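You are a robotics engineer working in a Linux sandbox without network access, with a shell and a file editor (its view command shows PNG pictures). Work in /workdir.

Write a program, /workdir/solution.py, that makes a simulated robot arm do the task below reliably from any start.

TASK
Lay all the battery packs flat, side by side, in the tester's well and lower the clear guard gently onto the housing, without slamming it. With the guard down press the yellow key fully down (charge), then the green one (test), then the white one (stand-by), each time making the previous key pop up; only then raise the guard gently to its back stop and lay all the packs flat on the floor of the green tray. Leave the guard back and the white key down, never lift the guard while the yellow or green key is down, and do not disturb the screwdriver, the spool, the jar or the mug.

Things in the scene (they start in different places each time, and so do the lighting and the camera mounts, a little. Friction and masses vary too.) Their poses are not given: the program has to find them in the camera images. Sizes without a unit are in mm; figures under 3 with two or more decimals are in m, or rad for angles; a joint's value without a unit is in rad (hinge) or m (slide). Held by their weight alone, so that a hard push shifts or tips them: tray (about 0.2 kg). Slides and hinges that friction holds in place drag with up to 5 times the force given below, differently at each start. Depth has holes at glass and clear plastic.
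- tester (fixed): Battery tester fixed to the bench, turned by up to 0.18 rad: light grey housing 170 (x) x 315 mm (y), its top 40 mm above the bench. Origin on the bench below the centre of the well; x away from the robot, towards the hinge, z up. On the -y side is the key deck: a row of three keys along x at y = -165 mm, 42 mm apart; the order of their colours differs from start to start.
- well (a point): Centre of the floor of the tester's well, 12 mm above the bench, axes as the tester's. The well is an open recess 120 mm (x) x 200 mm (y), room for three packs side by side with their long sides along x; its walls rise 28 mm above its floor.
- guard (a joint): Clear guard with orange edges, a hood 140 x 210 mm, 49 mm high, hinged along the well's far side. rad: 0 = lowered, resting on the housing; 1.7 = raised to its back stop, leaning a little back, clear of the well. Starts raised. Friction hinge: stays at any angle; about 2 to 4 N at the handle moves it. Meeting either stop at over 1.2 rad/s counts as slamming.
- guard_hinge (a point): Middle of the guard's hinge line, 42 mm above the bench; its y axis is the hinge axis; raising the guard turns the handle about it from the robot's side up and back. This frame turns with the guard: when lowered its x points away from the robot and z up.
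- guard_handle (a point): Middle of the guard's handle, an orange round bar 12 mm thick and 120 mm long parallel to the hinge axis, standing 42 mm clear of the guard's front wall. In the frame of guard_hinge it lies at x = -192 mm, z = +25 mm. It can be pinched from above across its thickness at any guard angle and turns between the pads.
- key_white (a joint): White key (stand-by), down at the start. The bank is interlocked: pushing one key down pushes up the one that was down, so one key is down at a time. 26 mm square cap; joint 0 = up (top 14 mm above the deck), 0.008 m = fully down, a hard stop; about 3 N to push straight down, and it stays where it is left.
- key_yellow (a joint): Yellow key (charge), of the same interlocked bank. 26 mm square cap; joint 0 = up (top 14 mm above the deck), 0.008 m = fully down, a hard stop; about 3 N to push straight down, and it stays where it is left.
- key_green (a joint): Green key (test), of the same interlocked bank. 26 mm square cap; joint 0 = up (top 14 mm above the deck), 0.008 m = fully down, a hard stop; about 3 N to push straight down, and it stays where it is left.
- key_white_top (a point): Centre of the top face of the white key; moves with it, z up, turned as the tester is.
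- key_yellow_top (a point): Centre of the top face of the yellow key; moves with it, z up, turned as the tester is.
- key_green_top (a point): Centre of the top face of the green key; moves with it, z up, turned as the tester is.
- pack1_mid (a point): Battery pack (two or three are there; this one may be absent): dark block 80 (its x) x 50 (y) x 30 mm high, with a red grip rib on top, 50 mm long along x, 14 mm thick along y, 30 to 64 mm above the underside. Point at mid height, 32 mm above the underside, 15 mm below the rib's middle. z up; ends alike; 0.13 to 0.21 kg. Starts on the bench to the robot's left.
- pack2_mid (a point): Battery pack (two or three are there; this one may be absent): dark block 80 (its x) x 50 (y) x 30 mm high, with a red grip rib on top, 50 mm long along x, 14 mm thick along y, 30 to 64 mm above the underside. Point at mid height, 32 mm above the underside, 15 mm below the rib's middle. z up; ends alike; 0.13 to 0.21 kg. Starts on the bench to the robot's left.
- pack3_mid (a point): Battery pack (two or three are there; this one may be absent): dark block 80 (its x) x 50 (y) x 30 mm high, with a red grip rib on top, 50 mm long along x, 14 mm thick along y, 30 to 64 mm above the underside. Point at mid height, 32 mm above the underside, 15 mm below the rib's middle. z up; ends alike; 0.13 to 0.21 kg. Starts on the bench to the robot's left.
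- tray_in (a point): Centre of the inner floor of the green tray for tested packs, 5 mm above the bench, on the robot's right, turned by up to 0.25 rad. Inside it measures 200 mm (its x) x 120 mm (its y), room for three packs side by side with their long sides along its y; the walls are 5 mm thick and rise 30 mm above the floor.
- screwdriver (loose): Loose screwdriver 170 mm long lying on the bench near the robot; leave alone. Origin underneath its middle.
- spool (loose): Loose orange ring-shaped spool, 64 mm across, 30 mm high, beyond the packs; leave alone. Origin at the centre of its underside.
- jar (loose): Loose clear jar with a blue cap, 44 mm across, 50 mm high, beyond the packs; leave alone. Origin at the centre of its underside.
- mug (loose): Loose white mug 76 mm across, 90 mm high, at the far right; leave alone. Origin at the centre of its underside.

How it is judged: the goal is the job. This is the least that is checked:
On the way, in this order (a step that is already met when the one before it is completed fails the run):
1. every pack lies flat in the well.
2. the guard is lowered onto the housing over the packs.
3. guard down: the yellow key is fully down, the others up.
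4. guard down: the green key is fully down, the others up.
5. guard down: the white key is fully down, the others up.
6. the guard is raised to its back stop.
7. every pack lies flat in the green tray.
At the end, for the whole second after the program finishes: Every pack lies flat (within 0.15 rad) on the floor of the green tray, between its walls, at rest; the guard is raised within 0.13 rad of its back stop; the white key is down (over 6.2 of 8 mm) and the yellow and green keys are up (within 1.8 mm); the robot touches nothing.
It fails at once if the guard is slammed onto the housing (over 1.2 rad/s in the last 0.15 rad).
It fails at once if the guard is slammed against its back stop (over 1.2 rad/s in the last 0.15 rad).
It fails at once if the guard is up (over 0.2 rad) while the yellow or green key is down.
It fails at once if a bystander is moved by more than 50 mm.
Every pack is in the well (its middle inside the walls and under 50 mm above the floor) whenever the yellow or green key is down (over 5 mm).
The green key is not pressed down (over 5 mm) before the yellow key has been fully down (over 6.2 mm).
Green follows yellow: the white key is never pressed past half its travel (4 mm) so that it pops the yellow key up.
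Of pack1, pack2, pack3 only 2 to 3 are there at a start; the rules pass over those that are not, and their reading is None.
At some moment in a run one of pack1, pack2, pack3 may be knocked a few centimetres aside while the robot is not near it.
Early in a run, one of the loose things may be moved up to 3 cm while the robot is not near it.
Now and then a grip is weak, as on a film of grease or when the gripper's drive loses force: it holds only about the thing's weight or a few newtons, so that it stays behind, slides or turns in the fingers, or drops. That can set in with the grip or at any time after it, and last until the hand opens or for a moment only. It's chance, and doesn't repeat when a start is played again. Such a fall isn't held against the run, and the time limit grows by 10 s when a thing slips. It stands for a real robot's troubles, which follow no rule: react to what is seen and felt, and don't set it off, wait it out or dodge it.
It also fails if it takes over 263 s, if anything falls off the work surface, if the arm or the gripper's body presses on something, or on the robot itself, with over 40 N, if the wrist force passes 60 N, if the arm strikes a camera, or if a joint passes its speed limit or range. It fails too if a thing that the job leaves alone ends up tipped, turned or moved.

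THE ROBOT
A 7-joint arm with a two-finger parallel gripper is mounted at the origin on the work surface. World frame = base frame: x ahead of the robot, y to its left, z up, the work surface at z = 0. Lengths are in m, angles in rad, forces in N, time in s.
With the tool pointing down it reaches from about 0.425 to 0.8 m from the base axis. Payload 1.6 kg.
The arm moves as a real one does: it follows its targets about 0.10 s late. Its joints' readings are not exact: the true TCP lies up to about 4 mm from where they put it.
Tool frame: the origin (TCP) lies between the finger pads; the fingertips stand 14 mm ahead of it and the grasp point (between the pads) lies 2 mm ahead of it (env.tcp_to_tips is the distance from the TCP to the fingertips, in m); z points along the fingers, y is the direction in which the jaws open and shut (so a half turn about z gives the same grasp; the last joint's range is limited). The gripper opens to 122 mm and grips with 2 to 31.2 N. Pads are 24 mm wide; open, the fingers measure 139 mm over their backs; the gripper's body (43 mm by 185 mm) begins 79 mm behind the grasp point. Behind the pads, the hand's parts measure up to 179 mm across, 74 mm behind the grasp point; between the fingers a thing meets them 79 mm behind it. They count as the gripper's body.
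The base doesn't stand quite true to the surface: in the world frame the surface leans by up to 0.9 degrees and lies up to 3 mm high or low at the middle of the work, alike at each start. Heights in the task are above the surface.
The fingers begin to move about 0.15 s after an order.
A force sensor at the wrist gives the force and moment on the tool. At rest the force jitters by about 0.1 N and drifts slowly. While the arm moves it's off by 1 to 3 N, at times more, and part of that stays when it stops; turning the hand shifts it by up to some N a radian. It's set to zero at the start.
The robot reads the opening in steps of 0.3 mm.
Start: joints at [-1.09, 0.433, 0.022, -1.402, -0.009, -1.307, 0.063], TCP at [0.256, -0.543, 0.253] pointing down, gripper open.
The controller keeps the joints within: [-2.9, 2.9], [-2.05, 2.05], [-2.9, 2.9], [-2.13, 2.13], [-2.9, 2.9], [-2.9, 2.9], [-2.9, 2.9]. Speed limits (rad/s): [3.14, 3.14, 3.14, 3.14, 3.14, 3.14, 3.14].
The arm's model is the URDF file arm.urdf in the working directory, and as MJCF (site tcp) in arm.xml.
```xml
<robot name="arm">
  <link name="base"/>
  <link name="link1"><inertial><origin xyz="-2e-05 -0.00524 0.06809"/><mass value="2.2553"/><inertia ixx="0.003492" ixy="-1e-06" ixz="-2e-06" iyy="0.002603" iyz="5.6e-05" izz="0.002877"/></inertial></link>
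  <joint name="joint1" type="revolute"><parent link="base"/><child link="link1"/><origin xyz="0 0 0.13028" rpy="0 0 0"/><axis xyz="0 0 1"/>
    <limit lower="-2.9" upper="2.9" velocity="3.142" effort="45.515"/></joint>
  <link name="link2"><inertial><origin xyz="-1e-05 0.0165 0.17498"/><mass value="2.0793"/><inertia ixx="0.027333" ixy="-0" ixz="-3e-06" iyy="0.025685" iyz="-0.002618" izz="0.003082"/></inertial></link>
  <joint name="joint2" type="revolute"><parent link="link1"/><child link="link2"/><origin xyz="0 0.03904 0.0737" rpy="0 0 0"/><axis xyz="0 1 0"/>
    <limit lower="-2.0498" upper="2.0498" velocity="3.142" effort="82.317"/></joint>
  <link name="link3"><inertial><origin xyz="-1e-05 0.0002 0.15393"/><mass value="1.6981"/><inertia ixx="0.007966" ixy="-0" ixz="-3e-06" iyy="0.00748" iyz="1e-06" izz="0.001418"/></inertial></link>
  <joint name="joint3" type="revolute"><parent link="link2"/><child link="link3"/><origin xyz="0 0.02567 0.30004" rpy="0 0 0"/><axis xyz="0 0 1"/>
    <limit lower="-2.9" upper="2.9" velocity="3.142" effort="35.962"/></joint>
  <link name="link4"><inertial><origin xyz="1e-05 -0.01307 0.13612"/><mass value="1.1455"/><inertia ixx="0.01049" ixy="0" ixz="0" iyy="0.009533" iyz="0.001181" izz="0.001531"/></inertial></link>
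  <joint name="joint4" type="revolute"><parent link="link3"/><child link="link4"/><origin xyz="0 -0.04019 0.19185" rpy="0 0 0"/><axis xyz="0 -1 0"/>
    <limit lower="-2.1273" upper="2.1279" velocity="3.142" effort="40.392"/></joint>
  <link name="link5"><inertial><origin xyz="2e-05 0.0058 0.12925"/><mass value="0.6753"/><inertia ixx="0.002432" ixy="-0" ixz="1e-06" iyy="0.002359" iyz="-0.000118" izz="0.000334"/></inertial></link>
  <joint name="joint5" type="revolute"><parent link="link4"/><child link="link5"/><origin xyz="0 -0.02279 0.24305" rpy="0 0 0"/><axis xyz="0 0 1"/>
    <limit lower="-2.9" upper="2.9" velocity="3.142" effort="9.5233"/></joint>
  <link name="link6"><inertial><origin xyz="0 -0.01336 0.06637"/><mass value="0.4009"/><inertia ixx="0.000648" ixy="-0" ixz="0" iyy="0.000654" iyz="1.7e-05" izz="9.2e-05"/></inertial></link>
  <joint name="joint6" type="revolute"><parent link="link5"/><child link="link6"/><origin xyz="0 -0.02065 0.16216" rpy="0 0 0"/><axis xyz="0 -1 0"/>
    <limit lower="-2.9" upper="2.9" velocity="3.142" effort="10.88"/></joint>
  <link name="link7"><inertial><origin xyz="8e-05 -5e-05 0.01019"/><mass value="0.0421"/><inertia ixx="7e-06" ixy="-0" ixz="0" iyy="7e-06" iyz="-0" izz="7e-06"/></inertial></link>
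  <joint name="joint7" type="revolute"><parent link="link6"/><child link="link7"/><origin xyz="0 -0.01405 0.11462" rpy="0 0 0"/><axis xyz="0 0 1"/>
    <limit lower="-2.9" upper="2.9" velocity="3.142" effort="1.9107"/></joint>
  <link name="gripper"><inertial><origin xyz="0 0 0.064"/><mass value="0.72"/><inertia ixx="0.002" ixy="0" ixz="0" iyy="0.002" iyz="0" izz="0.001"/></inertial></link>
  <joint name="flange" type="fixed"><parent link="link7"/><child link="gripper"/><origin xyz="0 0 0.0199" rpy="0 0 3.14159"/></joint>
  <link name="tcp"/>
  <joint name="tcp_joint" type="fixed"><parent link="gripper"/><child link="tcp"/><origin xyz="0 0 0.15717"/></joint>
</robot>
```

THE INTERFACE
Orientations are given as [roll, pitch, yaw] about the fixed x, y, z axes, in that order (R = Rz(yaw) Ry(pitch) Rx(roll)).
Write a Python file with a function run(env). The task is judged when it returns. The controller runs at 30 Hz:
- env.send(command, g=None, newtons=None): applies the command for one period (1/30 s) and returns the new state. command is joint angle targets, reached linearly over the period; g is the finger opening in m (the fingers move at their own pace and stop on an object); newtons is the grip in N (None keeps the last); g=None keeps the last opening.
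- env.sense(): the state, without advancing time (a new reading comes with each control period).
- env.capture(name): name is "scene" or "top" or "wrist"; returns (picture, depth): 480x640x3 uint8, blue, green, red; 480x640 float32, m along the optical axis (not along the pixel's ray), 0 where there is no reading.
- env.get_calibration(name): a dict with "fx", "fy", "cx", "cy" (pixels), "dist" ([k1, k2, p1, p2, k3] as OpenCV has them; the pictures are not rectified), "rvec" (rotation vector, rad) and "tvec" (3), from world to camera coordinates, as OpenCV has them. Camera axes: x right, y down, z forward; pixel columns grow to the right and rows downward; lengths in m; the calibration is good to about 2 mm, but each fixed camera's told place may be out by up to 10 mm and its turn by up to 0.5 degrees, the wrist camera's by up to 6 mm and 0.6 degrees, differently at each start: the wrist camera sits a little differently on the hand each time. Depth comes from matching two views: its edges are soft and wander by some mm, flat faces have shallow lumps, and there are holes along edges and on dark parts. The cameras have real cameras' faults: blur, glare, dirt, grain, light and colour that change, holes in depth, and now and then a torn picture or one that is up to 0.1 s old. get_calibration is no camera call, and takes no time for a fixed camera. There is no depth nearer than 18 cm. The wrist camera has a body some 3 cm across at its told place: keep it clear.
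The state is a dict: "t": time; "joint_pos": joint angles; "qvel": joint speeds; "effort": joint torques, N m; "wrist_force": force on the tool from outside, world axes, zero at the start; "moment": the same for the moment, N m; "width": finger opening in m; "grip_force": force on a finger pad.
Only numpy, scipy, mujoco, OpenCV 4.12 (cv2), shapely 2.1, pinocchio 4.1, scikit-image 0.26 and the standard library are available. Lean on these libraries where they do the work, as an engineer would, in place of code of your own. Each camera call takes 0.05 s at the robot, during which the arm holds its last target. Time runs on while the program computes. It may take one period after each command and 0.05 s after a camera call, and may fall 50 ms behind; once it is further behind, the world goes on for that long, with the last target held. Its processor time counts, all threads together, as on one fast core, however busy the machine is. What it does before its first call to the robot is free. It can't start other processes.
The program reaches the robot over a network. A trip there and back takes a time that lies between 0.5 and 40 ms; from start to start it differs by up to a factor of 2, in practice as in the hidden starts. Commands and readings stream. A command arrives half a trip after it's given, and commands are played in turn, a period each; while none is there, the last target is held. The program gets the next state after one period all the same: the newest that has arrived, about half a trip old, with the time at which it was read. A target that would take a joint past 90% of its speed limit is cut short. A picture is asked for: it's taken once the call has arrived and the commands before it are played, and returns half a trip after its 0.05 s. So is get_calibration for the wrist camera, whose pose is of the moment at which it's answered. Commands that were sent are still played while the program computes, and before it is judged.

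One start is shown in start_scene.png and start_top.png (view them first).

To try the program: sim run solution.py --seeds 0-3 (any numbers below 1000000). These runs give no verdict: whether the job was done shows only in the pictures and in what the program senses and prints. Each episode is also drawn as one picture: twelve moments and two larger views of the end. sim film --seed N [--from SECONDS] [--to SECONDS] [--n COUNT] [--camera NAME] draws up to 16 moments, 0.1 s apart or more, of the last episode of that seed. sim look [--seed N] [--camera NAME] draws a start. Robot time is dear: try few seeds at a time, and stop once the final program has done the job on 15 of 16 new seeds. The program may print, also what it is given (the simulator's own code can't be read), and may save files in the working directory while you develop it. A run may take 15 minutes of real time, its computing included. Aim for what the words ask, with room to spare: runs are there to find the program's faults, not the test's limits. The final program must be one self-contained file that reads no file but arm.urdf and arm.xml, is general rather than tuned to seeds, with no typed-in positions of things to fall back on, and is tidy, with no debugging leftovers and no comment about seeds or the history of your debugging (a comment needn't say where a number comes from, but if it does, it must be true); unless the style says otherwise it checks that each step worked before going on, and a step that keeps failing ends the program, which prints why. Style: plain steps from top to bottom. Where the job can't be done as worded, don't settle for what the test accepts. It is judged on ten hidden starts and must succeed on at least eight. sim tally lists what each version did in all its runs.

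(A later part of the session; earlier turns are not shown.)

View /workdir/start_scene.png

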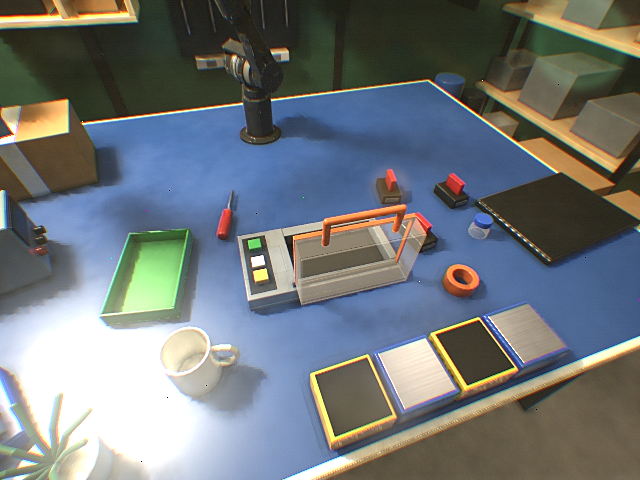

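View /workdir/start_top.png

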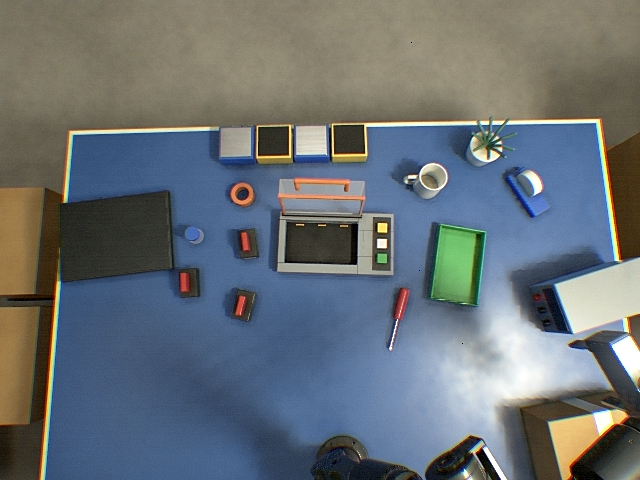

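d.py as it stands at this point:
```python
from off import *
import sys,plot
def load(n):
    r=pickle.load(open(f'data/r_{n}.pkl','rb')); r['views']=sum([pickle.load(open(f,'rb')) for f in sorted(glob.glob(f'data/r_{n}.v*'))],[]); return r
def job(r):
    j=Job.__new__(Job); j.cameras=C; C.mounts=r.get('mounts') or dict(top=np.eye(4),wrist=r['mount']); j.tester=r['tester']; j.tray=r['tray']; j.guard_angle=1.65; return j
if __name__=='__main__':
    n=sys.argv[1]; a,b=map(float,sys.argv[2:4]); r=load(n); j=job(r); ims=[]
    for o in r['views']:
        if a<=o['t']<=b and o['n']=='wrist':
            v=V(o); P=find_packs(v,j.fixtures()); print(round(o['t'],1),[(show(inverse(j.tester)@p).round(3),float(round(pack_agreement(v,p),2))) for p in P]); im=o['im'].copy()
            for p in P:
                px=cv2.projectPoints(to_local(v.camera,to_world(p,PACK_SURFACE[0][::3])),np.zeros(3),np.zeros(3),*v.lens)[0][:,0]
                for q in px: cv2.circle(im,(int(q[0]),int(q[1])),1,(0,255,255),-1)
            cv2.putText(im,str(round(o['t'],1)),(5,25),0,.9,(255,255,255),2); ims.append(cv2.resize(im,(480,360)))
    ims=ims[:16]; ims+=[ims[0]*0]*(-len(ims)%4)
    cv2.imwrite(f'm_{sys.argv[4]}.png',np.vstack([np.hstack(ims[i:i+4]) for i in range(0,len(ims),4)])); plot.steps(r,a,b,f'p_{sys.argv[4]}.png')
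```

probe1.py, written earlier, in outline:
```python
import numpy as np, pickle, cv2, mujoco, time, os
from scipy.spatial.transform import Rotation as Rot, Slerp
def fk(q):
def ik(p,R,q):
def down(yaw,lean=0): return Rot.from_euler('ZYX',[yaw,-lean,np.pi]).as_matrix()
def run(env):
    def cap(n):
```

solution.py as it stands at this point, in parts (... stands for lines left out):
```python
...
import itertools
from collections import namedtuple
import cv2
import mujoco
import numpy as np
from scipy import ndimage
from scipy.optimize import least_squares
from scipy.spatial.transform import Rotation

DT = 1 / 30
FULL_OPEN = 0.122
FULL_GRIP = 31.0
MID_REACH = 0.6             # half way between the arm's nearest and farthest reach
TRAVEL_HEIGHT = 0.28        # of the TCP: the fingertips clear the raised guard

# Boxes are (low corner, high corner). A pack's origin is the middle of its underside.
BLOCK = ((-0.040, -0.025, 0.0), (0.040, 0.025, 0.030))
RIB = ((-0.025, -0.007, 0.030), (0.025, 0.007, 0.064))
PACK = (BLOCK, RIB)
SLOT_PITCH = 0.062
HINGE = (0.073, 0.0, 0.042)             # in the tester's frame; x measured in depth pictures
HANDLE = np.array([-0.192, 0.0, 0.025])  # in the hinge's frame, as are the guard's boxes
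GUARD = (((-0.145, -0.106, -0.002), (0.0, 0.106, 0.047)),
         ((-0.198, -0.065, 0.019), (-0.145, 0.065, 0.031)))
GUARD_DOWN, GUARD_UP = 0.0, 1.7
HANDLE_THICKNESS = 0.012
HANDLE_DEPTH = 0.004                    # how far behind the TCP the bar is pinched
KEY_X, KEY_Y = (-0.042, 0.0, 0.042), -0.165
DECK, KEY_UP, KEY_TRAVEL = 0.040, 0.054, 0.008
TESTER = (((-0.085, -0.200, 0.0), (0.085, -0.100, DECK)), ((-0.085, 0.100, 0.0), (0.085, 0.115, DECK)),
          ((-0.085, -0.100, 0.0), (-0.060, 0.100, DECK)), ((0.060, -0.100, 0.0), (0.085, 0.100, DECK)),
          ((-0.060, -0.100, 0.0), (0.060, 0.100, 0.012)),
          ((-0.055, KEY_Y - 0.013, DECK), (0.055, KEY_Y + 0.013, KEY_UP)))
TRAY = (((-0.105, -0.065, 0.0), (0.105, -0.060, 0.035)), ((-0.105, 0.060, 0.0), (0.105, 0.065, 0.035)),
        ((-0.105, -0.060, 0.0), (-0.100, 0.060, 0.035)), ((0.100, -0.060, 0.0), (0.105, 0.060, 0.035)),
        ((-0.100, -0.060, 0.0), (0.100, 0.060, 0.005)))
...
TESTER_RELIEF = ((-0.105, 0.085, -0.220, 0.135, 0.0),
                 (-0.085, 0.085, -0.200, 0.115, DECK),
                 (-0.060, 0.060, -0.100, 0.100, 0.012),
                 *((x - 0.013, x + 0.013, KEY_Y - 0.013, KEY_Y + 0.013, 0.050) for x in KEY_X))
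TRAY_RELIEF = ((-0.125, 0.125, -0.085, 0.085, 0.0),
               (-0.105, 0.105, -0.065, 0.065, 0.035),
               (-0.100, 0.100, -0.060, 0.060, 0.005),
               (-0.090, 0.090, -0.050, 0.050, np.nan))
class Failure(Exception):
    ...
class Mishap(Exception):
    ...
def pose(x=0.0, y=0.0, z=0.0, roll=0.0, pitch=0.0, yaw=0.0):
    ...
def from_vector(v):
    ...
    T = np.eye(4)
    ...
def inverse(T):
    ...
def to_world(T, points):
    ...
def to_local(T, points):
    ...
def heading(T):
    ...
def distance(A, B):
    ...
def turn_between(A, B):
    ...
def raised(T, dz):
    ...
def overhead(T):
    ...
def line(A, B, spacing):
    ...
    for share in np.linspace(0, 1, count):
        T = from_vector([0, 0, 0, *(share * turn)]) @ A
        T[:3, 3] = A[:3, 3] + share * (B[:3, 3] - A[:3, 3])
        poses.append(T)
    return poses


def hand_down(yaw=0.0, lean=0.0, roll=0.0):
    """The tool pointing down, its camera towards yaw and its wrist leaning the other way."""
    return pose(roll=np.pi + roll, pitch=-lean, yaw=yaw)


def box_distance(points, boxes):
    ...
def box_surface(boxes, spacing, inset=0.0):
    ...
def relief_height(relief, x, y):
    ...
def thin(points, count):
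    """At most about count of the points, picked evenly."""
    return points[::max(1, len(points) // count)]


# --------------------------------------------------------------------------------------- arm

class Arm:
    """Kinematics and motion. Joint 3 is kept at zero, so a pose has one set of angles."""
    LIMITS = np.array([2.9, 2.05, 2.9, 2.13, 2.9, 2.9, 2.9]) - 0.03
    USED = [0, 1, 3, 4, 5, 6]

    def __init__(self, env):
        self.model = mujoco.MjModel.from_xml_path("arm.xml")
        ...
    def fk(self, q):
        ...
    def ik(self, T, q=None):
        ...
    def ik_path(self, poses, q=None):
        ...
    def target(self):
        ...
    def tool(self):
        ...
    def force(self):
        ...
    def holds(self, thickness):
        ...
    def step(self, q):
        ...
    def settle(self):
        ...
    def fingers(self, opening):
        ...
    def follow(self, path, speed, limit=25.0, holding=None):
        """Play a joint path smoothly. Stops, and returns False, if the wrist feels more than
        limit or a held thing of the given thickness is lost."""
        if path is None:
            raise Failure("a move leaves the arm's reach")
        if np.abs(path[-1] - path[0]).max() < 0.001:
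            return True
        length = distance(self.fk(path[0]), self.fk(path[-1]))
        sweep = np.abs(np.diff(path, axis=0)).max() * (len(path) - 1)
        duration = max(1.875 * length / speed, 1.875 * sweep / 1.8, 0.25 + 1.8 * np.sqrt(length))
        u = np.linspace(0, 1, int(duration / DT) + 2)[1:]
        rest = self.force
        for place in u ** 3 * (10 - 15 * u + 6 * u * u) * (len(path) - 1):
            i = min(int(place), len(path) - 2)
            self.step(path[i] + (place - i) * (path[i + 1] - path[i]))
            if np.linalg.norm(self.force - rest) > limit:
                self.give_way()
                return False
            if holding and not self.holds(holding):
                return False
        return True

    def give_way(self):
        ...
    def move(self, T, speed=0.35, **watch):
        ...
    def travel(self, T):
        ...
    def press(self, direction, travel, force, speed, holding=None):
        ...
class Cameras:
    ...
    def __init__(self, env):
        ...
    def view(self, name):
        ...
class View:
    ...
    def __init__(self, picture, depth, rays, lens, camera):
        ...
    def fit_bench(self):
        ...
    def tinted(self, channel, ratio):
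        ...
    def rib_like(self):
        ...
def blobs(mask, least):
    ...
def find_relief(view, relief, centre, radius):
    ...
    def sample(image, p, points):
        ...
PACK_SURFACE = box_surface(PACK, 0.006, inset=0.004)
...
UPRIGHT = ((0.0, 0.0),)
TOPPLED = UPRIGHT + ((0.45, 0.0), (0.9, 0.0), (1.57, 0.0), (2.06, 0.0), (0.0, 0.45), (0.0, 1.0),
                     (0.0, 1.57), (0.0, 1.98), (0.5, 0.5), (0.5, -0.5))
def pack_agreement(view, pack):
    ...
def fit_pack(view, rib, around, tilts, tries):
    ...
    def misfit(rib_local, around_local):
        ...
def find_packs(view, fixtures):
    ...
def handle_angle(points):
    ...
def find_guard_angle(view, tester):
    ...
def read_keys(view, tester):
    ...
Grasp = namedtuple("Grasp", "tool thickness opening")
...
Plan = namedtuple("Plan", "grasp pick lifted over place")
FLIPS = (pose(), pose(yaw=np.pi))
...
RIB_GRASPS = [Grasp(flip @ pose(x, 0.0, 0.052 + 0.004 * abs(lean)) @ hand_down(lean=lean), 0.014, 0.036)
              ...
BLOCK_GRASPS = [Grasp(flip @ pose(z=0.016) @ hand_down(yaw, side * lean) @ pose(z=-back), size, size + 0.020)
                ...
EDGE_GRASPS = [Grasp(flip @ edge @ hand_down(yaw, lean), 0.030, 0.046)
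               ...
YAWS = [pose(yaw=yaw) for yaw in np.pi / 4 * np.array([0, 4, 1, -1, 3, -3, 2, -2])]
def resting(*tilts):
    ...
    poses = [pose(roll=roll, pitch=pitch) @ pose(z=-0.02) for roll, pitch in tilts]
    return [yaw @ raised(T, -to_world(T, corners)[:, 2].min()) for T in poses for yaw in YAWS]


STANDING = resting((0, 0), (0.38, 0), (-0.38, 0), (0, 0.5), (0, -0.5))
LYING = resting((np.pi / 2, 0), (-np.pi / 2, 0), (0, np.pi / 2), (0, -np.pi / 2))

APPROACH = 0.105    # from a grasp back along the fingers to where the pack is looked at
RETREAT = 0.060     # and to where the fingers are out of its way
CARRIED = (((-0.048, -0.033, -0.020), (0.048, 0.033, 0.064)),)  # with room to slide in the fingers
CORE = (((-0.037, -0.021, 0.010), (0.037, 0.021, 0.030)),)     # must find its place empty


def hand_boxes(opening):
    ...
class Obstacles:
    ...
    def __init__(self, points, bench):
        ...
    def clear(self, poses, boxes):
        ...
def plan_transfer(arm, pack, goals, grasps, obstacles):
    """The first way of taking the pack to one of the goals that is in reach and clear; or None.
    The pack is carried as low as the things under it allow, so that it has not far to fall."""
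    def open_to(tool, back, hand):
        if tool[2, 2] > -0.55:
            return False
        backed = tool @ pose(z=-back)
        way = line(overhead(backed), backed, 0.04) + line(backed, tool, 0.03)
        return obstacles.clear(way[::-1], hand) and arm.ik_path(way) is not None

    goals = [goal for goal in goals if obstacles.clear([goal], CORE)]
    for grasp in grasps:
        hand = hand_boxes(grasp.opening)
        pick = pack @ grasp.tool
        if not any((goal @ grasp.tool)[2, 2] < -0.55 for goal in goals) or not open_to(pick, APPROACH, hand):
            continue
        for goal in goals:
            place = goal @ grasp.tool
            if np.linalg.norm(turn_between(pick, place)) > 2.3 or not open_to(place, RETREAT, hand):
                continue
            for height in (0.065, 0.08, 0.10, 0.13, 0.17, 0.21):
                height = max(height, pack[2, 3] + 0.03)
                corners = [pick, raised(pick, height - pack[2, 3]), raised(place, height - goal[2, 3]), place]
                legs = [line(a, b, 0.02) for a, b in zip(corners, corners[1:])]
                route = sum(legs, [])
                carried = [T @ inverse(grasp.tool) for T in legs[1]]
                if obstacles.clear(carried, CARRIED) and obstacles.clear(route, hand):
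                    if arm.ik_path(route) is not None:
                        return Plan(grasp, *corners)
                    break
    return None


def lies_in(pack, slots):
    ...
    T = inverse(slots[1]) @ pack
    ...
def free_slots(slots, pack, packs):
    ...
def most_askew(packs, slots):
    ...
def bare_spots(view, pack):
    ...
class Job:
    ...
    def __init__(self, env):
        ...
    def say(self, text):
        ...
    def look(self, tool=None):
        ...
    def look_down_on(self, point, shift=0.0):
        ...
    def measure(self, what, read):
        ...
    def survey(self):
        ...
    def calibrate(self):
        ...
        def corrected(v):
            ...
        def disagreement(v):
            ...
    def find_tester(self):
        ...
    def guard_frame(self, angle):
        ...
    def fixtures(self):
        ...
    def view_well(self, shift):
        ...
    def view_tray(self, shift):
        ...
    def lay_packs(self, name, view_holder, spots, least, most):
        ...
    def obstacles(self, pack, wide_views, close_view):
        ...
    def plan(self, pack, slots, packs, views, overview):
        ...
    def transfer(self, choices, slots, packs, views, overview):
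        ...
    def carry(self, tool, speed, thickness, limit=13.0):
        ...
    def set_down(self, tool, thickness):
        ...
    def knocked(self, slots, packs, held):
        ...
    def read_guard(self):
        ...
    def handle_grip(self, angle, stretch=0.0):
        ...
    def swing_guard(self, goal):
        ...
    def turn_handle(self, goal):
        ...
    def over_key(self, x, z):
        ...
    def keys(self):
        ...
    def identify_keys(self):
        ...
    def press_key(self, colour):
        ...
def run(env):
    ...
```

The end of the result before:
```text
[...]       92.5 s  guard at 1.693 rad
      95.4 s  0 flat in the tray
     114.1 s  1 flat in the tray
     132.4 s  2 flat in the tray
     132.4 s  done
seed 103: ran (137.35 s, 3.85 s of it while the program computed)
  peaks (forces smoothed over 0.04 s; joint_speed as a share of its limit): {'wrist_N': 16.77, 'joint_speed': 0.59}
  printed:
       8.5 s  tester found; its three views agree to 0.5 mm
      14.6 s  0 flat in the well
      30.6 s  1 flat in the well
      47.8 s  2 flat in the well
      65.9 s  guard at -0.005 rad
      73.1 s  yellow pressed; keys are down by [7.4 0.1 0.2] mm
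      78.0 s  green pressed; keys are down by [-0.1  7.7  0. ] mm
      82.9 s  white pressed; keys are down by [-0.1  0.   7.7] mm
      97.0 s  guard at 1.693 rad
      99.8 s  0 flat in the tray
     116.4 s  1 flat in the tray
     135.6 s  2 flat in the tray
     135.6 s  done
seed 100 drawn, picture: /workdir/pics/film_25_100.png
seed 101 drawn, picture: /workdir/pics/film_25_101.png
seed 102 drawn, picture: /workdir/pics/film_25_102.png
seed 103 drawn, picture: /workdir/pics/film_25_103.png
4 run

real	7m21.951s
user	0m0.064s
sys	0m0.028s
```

```bash
cd /workdir; cat > ends.py <<'E'
import cv2,sys,glob,numpy as np
rows=[]
for s in sys.argv[1:]:
    f=max(glob.glob(f'pics/film_*_{s}.png'),key=lambda n:int(n.split('_')[1])); im=cv2.imread(f)
    a=cv2.resize(im[0:225,0:300],(500,375)); m=cv2.resize(im[225:450,300:600],(500,375)); b=cv2.resize(im[450:675,900:1200],(500,375)); w=cv2.resize(im[675:,:600],(500,375))
    rows.append(np.hstack([a,b,w,cv2.resize(im[675+100:675+325,600+130:600+430+60],(500,375))]))
cv2.imwrite('m.png',np.vstack(rows))
E
python ends.py 100 101 102 103
```

View /workdir/m.png

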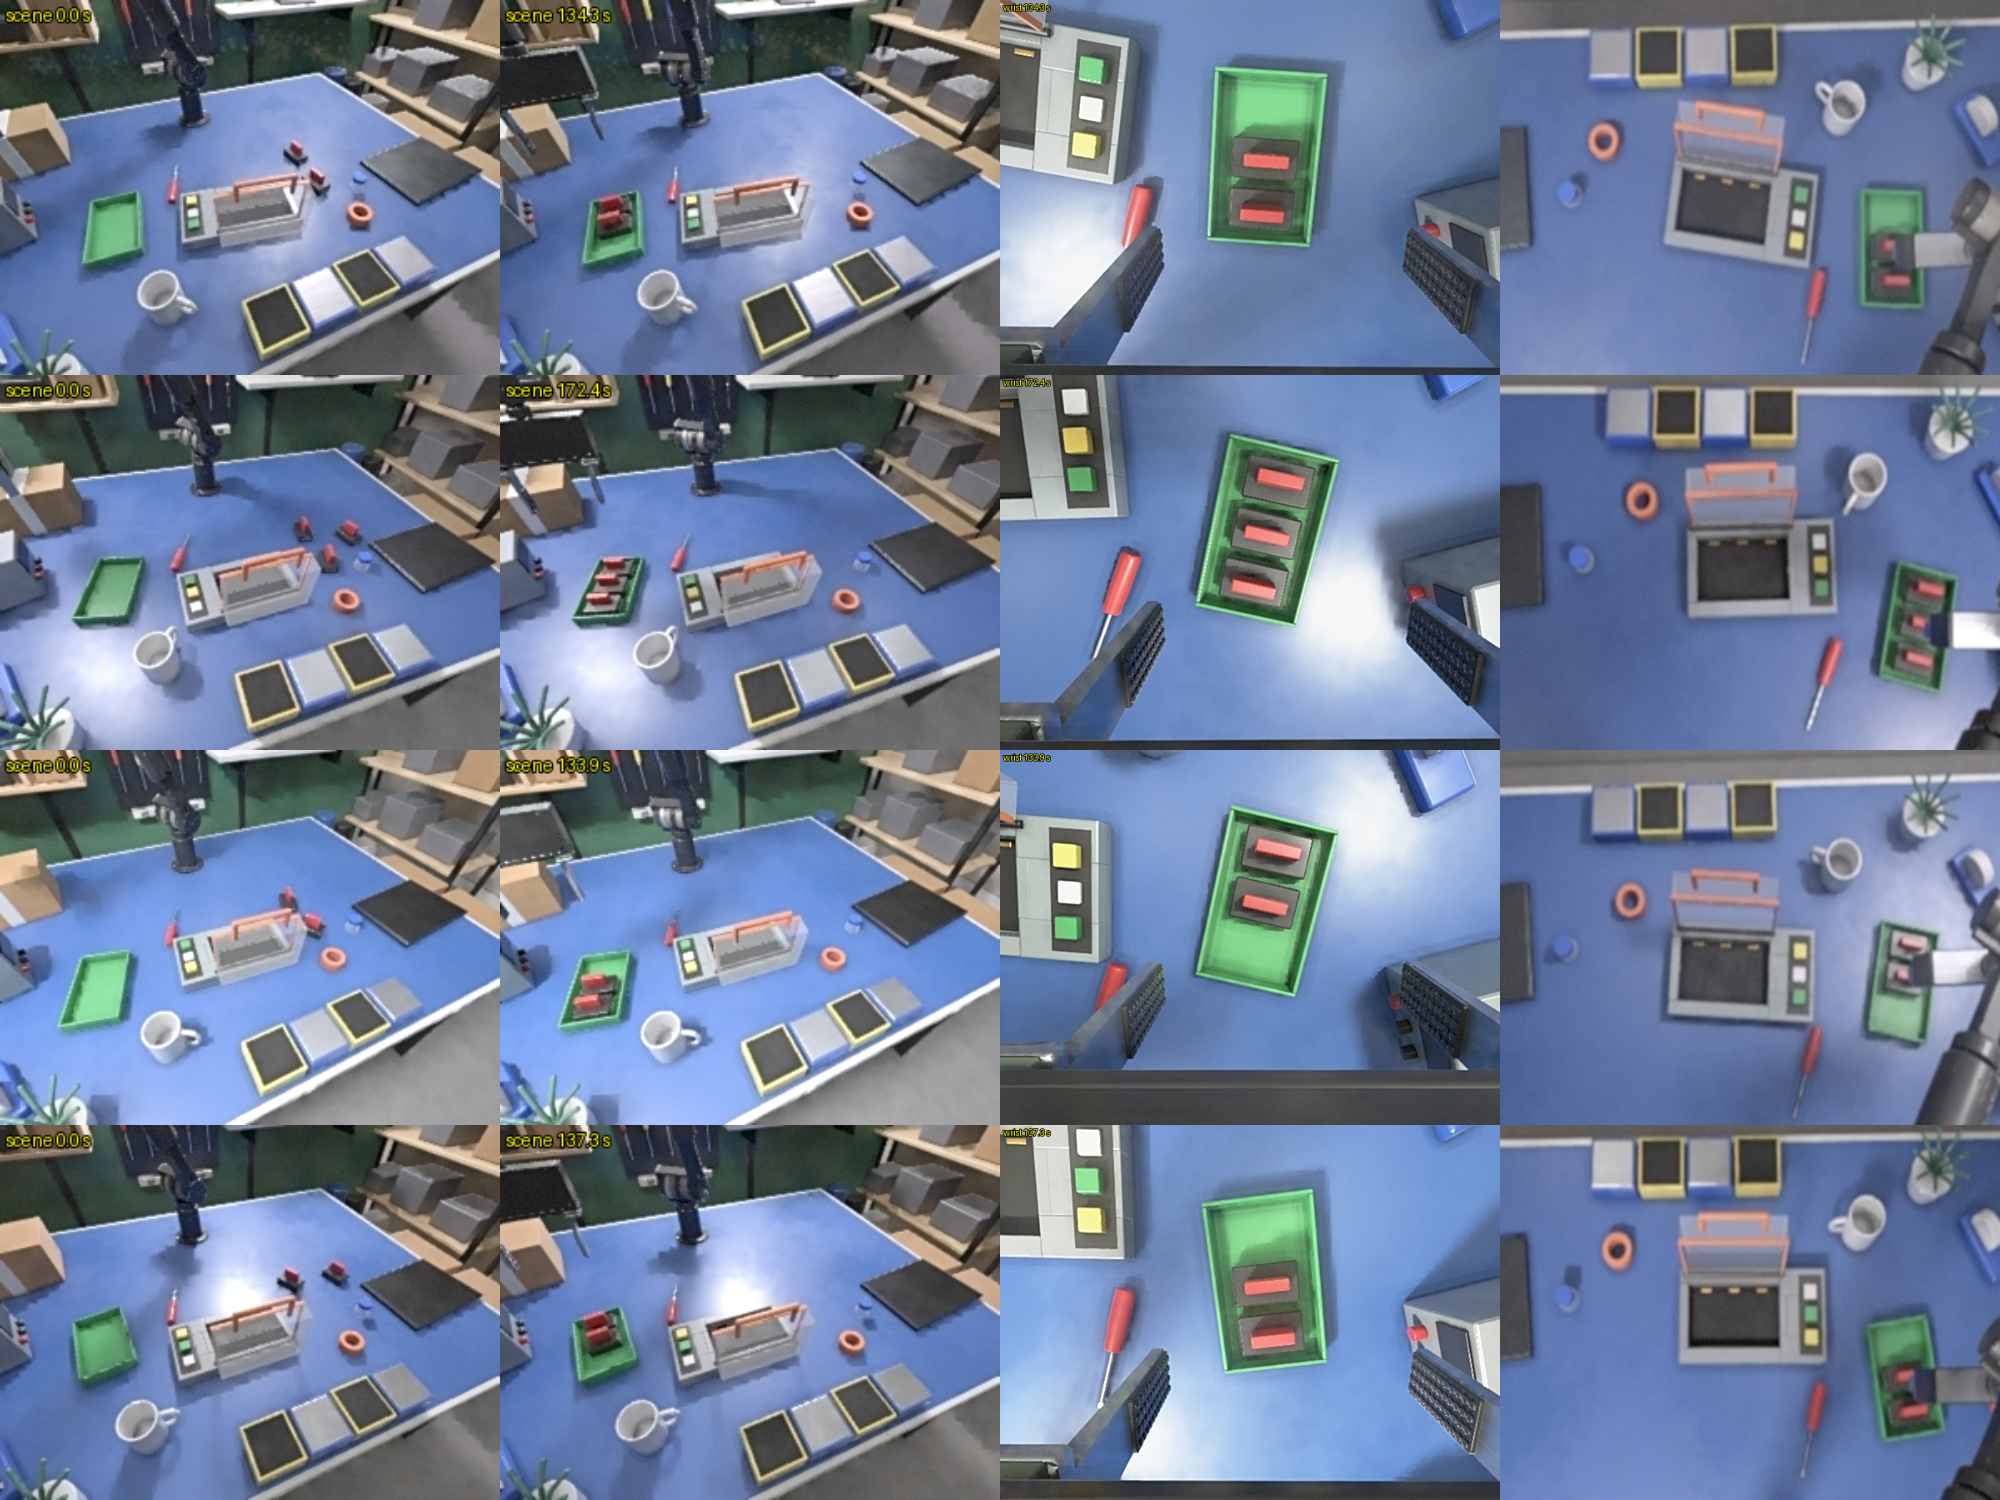

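```bash
cd /workdir; python - <<'E'
s=open('solution.py').read()
def rep(a,b,n=1):
    global s
    assert s.count(a)==n,(a,s.count(a)); s=s.replace(a,b)
rep("def hand_down(yaw=0.0, lean=0.0, roll=0.0):","def hand_down(yaw=0.0, lean=0.0):")
rep("pose(roll=np.pi + roll, pitch=-lean, yaw=yaw)","pose(roll=np.pi, pitch=-lean, yaw=yaw)")
rep('''        if tool[2, 2] > -0.55:
            return False
''','''        if not points_down(tool):
            return False
''')
rep("any((goal @ grasp.tool)[2, 2] < -0.55 for goal in goals)","any(points_down(goal @ grasp.tool) for goal in goals)")
rep('''    def open_to(tool, back, hand):
''','''    def points_down(tool):
        return -tool[2, 2] > np.cos(MOST_TILT)

    def open_to(tool, back, hand):
''')
rep("APPROACH = 0.105 ","MOST_TILT = 0.988   # of the fingers from straight down\nAPPROACH = 0.105 ")
rep("    \"\"\"Kinematics and motion. Joint 3 is kept at zero, so a pose has one set of angles.\"\"\"","    \"\"\"Kinematics and motion. Joint 3 is not used, so a pose has one set of angles.\"\"\"")
rep("        u = np.linspace(0, 1, int(duration / DT) + 2)[1:]\n","        u = np.linspace(0, 1, int(duration / DT) + 2)[1:]   # minimum jerk: the peak is 1.875 x the mean speed\n")
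rep("    \"\"\"At most about count of the points, picked evenly.\"\"\"","    \"\"\"Roughly count of the points, picked evenly.\"\"\"")
rep("  # half way between the arm's nearest and farthest reach","  # about half way between the arm's nearest and farthest reach")
open('solution.py','w').write(s)
E
cat > g.py <<'E'
from d import *
from probe1 import fk
for f in glob.glob('data/r_*.pkl'):
    r=pickle.load(open(f,'rb')); H=r['tester']@pose(*HINGE); A=[]
    for q,g,s in r['steps']:
        p,R=fk(s['joint_pos']); L=to_local(H,p-R[:,2]*.004)
        A.append((s['t'],handle_angle(L),abs(s['width']-.012)<.0012 and abs(np.hypot(L[0],L[2])-.1936)<.02 and abs(L[1])<.015,np.linalg.norm(s['wrist_force'])))
    A=np.array(A,float); ok=(A[2:,2]>0)&(A[:-2,2]>0); w=(A[2:,1]-A[:-2,1])/np.maximum(A[2:,0]-A[:-2,0],.03); a=A[1:-1,1]
    print(f,'max',abs(w[ok]).max().round(2),'towards housing',(-w[ok&(a<.15)]).max().round(2),'towards back stop',w[ok&(a>1.55)].max().round(2),'F',A[1:-1,3][ok].max().round(1))
E
python g.py; python -m pyflakes solution.py 2>&1 | head; md5sum solution.py; time sim run solution.py --seeds 200-203
```

```text
data/r_5802_420.pkl max 0.58 towards housing 0.2 towards back stop 0.18 F 15.1
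data/r_5810_472.pkl max 0.57 towards housing 0.18 towards back stop 0.18 F 15.2
data/r_5722_250.pkl max 0.57 towards housing 0.0 towards back stop 0.17 F 14.7
data/r_5789_398.pkl max 0.58 towards housing 0.19 towards back stop 0.18 F 15.2
3332127d5c8b75f25722e3aace1cf93f  solution.py
seed 200: ran (138.13 s, 4.76 s of it while the program computed)
  peaks (forces smoothed over 0.04 s; joint_speed as a share of its limit): {'wrist_N': 16.65, 'joint_speed': 0.59}
  printed:
       7.9 s  tester found; its three views agree to 0.5 mm
      13.9 s  0 flat in the well
      28.7 s  1 flat in the well
      45.9 s  2 flat in the well
      65.0 s  guard at -0.005 rad
      72.2 s  yellow pressed; keys are down by [ 7.6  0.2 -0.1] mm
      77.0 s  green pressed; keys are down by [0.1 0.1 7.5] mm
      81.5 s  white pressed; keys are down by [ 0.1  7.5 -0.1] mm
      96.3 s  guard at 1.692 rad
      99.2 s  0 flat in the tray
     118.0 s  1 flat in the tray
     136.4 s  2 flat in the tray
     136.4 s  done
seed 201: ran (174.28 s, 3.73 s of it while the program computed)
  peaks (forces smoothed over 0.04 s; joint_speed as a share of its limit): {'wrist_N': 16.69, 'joint_speed': 0.58}
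  printed:
       9.5 s  tester found; its three views agree to 0.4 mm
      15.8 s  0 flat in the well
      30.6 s  1 flat in the well
      45.4 s  2 flat in the well
      60.2 s  3 flat in the well
      74.5 s  guard at -0.003 rad
      81.4 s  yellow pressed; keys are down by [ 7.5 -0.  -0. ] mm
      86.3 s  green pressed; keys are down by [0.  7.7 0.2] mm
      91.0 s  white pressed; keys are down by [ 0.1 -0.   7.7] mm
     105.7 s  guard at 1.696 rad
     108.4 s  0 flat in the tray
     116.8 s  the pack slipped out of the fingers
     119.7 s  0 flat in the tray
     136.3 s  1 flat in the tray
     154.4 s  2 flat in the tray
     172.7 s  3 flat in the tray
     172.7 s  done
seed 202: ran (181.47 s, 7.69 s of it while the program computed)
  peaks (forces smoothed over 0.04 s; joint_speed as a share of its limit): {'wrist_N': 16.51, 'joint_speed': 0.59}
  printed:
       8.1 s  tester found; its three views agree to 0.4 mm
      14.0 s  0 flat in the well
      22.9 s  the pack slipped out of the fingers
      25.8 s  0 flat in the well
      41.2 s  1 flat in the well
      57.9 s  2 flat in the well
      75.5 s  3 flat in the well
      90.1 s  guard at -0.004 rad
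      97.2 s  yellow pressed; keys are down by [7.5 0.3 0.1] mm
     102.0 s  green pressed; keys are down by [-0.1  0.3  7.7] mm
     106.5 s  white pressed; keys are down by [-0.1  7.8  0. ] mm
     121.3 s  guard at 1.697 rad
     124.0 s  0 flat in the tray
     142.7 s  1 flat in the tray
     161.0 s  2 flat in the tray
     179.9 s  3 flat in the tray
     179.9 s  done
seed 203: ran (168.58 s, 5.79 s of it while the program computed)
  peaks (forces smoothed over 0.04 s; joint_speed as a share of its limit): {'wrist_N': 16.54, 'joint_speed': 0.58}
  printed:
       8.5 s  tester found; its three views agree to 0.6 mm
      14.5 s  0 flat in the well
      30.7 s  1 flat in the well
      47.5 s  2 flat in the well
      65.2 s  3 flat in the well
      80.2 s  guard at -0.004 rad
      87.2 s  yellow pressed; keys are down by [ 7.5 -0.   0.3] mm
      91.7 s  green pressed; keys are down by [-0.1  7.6  0.2] mm
      96.4 s  white pressed; keys are down by [-0.  -0.1  7.6] mm
     111.3 s  guard at 1.693 rad
     114.1 s  0 flat in the tray
     130.4 s  1 flat in the tray
     148.3 s  2 flat in the tray
     167.0 s  3 flat in the tray
     167.0 s  done
seed 200 drawn, picture: /workdir/pics/film_29_200.png
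seed 201 drawn, picture: /workdir/pics/film_29_201.png
seed 202 drawn, picture: /workdir/pics/film_29_202.png
seed 203 drawn, picture: /workdir/pics/film_29_203.png
4 run

real	7m3.498s
user	0m0.035s
sys	0m0.017s
```

```bash
cd /workdir; cat > g2.py <<'E'
from d import *
from probe1 import fk
r=pickle.load(open('data/r_5722_250.pkl','rb')); H=r['tester']@pose(*HINGE)
for q,g,s in [x for x in r['steps'] if 57<x[2]['t']<64.5][::8]:
    p,R=fk(s['joint_pos']); L=to_local(H,p-R[:,2]*.004); print(round(s['t'],1),round(handle_angle(L),3),round(s['width'],4),round(np.hypot(L[0],L[2]),4),round(L[1],4),s['wrist_force'].round(1))
E
python g2.py; sim run solution.py --seeds 204-207; sim run solution.py --seeds 208-211
```

```text
57.0 1.601 0.0401 0.1937 -0.0004 [0.2 0.7 0.2]
57.3 1.601 0.0391 0.1937 -0.0004 [0.3 0.5 0.2]
57.6 1.6 0.0115 0.1937 -0.0004 [-0.1  0.7  0. ]
57.8 1.6 0.0115 0.1936 -0.0004 [1.3 0.8 6.4]
58.1 1.58 0.0115 0.1936 -0.0004 [7.1 0.  6. ]
58.4 1.498 0.0115 0.1941 -0.0004 [8.9 0.5 4.4]
58.6 1.379 0.0115 0.1951 -0.0005 [6.6 1.3 7.1]
58.9 1.257 0.0115 0.196 -0.0006 [6.7 1.5 6.2]
59.2 1.133 0.0115 0.1959 -0.0006 [5.7 1.4 6.5]
59.4 1.01 0.0115 0.1954 -0.0007 [3.8 1.8 4.5]
59.7 0.885 0.0115 0.195 -0.0008 [6.3 2.1 6.3]
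60.0 0.761 0.0112 0.1946 -0.0009 [4.1 0.7 6.5]
60.2 0.634 0.0112 0.1943 -0.001 [2.8 1.1 5.9]
60.5 0.51 0.0108 0.1941 -0.0011 [1.9 1.5 5.8]
60.8 0.396 0.0108 0.1941 -0.0013 [3.7 0.9 4.9]
61.0 0.286 0.0105 0.1942 -0.0013 [5.9 0.3 4.3]
61.3 0.196 0.0105 0.1944 -0.0014 [5.4 0.1 4.8]
61.6 0.136 0.0105 0.1945 -0.0015 [ 5.4 -1.5  4.5]
61.8 0.098 0.0105 0.1946 -0.0015 [ 5.4 -0.8  5.1]
62.1 0.072 0.0105 0.1947 -0.0016 [4.8 0.4 5.2]
62.4 0.049 0.0105 0.1948 -0.0016 [ 4.8 -0.8  5.2]
62.6 0.026 0.0105 0.1949 -0.0016 [ 4.2 -0.4  5.7]
62.9 0.004 0.0105 0.195 -0.0017 [ 3.9 -1.   6.1]
63.2 -0.018 0.0105 0.1951 -0.0017 [ 4.2 -0.5  6. ]
63.4 -0.023 0.0105 0.1951 -0.0017 [ 1.6  0.7 16.9]
63.7 -0.038 0.0318 0.2023 0.0013 [-0.9  1.4  0.6]
64.0 -0.039 0.0401 0.1991 -0.0008 [ 1. -0. -0.]
64.2 0.013 0.0401 0.1973 -0.0012 [-0.5  0.4 -1. ]
64.5 0.188 0.0401 0.2002 -0.0011 [ 1.   0.4 -0. ]
seed 204: ran (135.62 s, 2.03 s of it while the program computed)
  peaks (forces smoothed over 0.04 s; joint_speed as a share of its limit): {'wrist_N': 16.6, 'joint_speed': 0.58}
  printed:
       8.0 s  tester found; its three views agree to 0.4 mm
      14.0 s  0 flat in the well
      29.6 s  1 flat in the well
      46.8 s  2 flat in the well
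      64.8 s  guard at -0.005 rad
      72.0 s  yellow pressed; keys are down by [7.5 0.2 0.2] mm
      76.8 s  green pressed; keys are down by [-0.1  7.7  0.2] mm
      81.7 s  white pressed; keys are down by [-0.   0.3  7.6] mm
      95.8 s  guard at 1.694 rad
      98.7 s  0 flat in the tray
     116.8 s  1 flat in the tray
     134.2 s  2 flat in the tray
     134.2 s  done
seed 205: ran (145.13 s, 2.27 s of it while the program computed)
  peaks (forces smoothed over 0.04 s; joint_speed as a share of its limit): {'wrist_N': 16.81, 'joint_speed': 0.58}
  printed:
       8.1 s  tester found; its three views agree to 0.5 mm
      14.1 s  0 flat in the well
      28.2 s  1 flat in the well
      43.4 s  2 flat in the well
      61.3 s  guard at -0.005 rad
      68.7 s  yellow pressed; keys are down by [7.5 0.1 0.1] mm
      73.7 s  green pressed; keys are down by [-0.1 -0.   7.6] mm
      78.4 s  white pressed; keys are down by [-0.1  7.8  0.1] mm
      92.7 s  guard at 1.694 rad
      95.6 s  0 flat in the tray
     113.3 s  1 flat in the tray
     122.5 s  the pack slipped out of the fingers
     125.6 s  1 flat in the tray
     143.6 s  2 flat in the tray
     143.6 s  done
seed 206: ran (164.39 s, 3.51 s of it while the program computed)
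  peaks (forces smoothed over 0.04 s; joint_speed as a share of its limit): {'wrist_N': 16.53, 'joint_speed': 0.58}
  printed:
       8.6 s  tester found; its three views agree to 0.3 mm
      14.5 s  0 flat in the well
      30.1 s  1 flat in the well
      46.1 s  2 flat in the well
      63.3 s  3 flat in the well
      77.1 s  guard at -0.004 rad
      84.1 s  yellow pressed; keys are down by [7.5 0.2 0.1] mm
      89.0 s  green pressed; keys are down by [0.1 0.2 7.6] mm
      93.6 s  white pressed; keys are down by [ 0.   7.8 -0. ] mm
     107.9 s  guard at 1.694 rad
     110.6 s  0 flat in the tray
     127.1 s  1 flat in the tray
     144.6 s  2 flat in the tray
     162.9 s  3 flat in the tray
     162.9 s  done
seed 207: ran (150.39 s, 4.68 s of it while the program computed)
  peaks (forces smoothed over 0.04 s; joint_speed as a share of its limit): {'wrist_N': 16.66, 'joint_speed': 0.59}
  printed:
       8.5 s  tester found; its three views agree to 0.5 mm
      14.4 s  0 flat in the well
      29.1 s  1 flat in the well
      45.8 s  2 flat in the well
      63.6 s  guard at -0.005 rad
      70.9 s  yellow pressed; keys are down by [7.7 0.  0. ] mm
      75.8 s  green pressed; keys are down by [0.1 0.1 7.6] mm
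      80.4 s  white pressed; keys are down by [0.1 7.7 0.1] mm
      95.2 s  guard at 1.693 rad
      98.1 s  0 flat in the tray
     117.0 s  1 flat in the tray
     126.9 s  the pack slipped out of the fingers
     130.1 s  1 flat in the tray
     148.6 s  2 flat in the tray
     148.6 s  done
seed 204 drawn, picture: /workdir/pics/film_33_204.png
seed 205 drawn, picture: /workdir/pics/film_33_205.png
seed 206 drawn, picture: /workdir/pics/film_33_206.png
seed 207 drawn, picture: /workdir/pics/film_33_207.png
4 run
seed 208: ran (160.64 s, 4.77 s of it while the program computed)
  peaks (forces smoothed over 0.04 s; joint_speed as a share of its limit): {'wrist_N': 16.55, 'joint_speed': 0.58}
  printed:
       8.4 s  tester found; its three views agree to 0.3 mm
      14.6 s  0 flat in the well
      30.1 s  1 flat in the well
      50.0 s  1 flat in the well
      66.4 s  2 flat in the well
      86.2 s  guard at -0.005 rad
      93.5 s  yellow pressed; keys are down by [0.1 7.  0.7] mm
      98.9 s  green pressed; keys are down by [ 7.5 -0.1  0.1] mm
     104.0 s  white pressed; keys are down by [-0.1 -0.1  7.6] mm
     118.2 s  guard at 1.691 rad
     121.2 s  0 flat in the tray
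     140.3 s  1 flat in the tray
     158.8 s  2 flat in the tray
     158.8 s  done
seed 209: ran (180.9 s, 4.14 s of it while the program computed)
  peaks (forces smoothed over 0.04 s; joint_speed as a share of its limit): {'wrist_N': 17.37, 'joint_speed': 0.58}
  printed:
       8.0 s  tester found; its three views agree to 0.5 mm
      14.3 s  0 flat in the well
      29.5 s  1 flat in the well
      44.3 s  2 flat in the well
      63.1 s  3 flat in the well
      77.2 s  guard at -0.004 rad
      84.5 s  yellow pressed; keys are down by [7.6 0.3 0.1] mm
      89.6 s  green pressed; keys are down by [-0.1  0.3  7.5] mm
      94.6 s  white pressed; keys are down by [-0.1  7.8  0.1] mm
     109.1 s  guard at 1.693 rad
     112.2 s  0 flat in the tray
     129.7 s  1 flat in the tray
     138.8 s  the pack slipped out of the fingers
     141.8 s  1 flat in the tray
     158.8 s  2 flat in the tray
     179.2 s  3 flat in the tray
     179.2 s  done
seed 210: ran (170.02 s, 4.89 s of it while the program computed)
  peaks (forces smoothed over 0.04 s; joint_speed as a share of its limit): {'wrist_N': 16.89, 'joint_speed': 0.59}
  printed:
       8.4 s  tester found; its three views agree to 0.6 mm
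      14.4 s  0 flat in the well
      29.8 s  1 flat in the well
      44.0 s  2 flat in the well
      63.5 s  3 flat in the well
      77.8 s  guard at -0.001 rad
      84.8 s  yellow pressed; keys are down by [-0.   7.   0.8] mm
      90.0 s  green pressed; keys are down by [ 7.6 -0.1  0.1] mm
      95.0 s  white pressed; keys are down by [ 0.  -0.   7.9] mm
     109.3 s  guard at 1.693 rad
     112.0 s  0 flat in the tray
     130.7 s  1 flat in the tray
     149.1 s  2 flat in the tray
     168.3 s  3 flat in the tray
     168.3 s  done
seed 211: ran (174.7 s, 3.64 s of it while the program computed)
  peaks (forces smoothed over 0.04 s; joint_speed as a share of its limit): {'wrist_N': 16.43, 'joint_speed': 0.59}
  printed:
       8.2 s  tester found; its three views agree to 0.4 mm
      14.1 s  0 flat in the well
      28.7 s  1 flat in the well
      38.5 s  the pack slipped out of the fingers
      41.4 s  1 flat in the well
      56.5 s  2 flat in the well
      72.8 s  3 flat in the well
      86.0 s  guard at -0.005 rad
      93.0 s  yellow pressed; keys are down by [-0.   6.8  0.8] mm
      98.0 s  green pressed; keys are down by [ 7.7 -0.1  0.3] mm
     102.9 s  white pressed; keys are down by [-0.1 -0.1  7.7] mm
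     117.0 s  guard at 1.693 rad
     119.9 s  0 flat in the tray
     137.4 s  1 flat in the tray
     155.0 s  2 flat in the tray
     173.2 s  3 flat in the tray
     173.2 s  done
seed 208 drawn, picture: /workdir/pics/film_37_208.png
seed 209 drawn, picture: /workdir/pics/film_37_209.png
seed 210 drawn, picture: /workdir/pics/film_37_210.png
seed 211 drawn, picture: /workdir/pics/film_37_211.png
4 run
```

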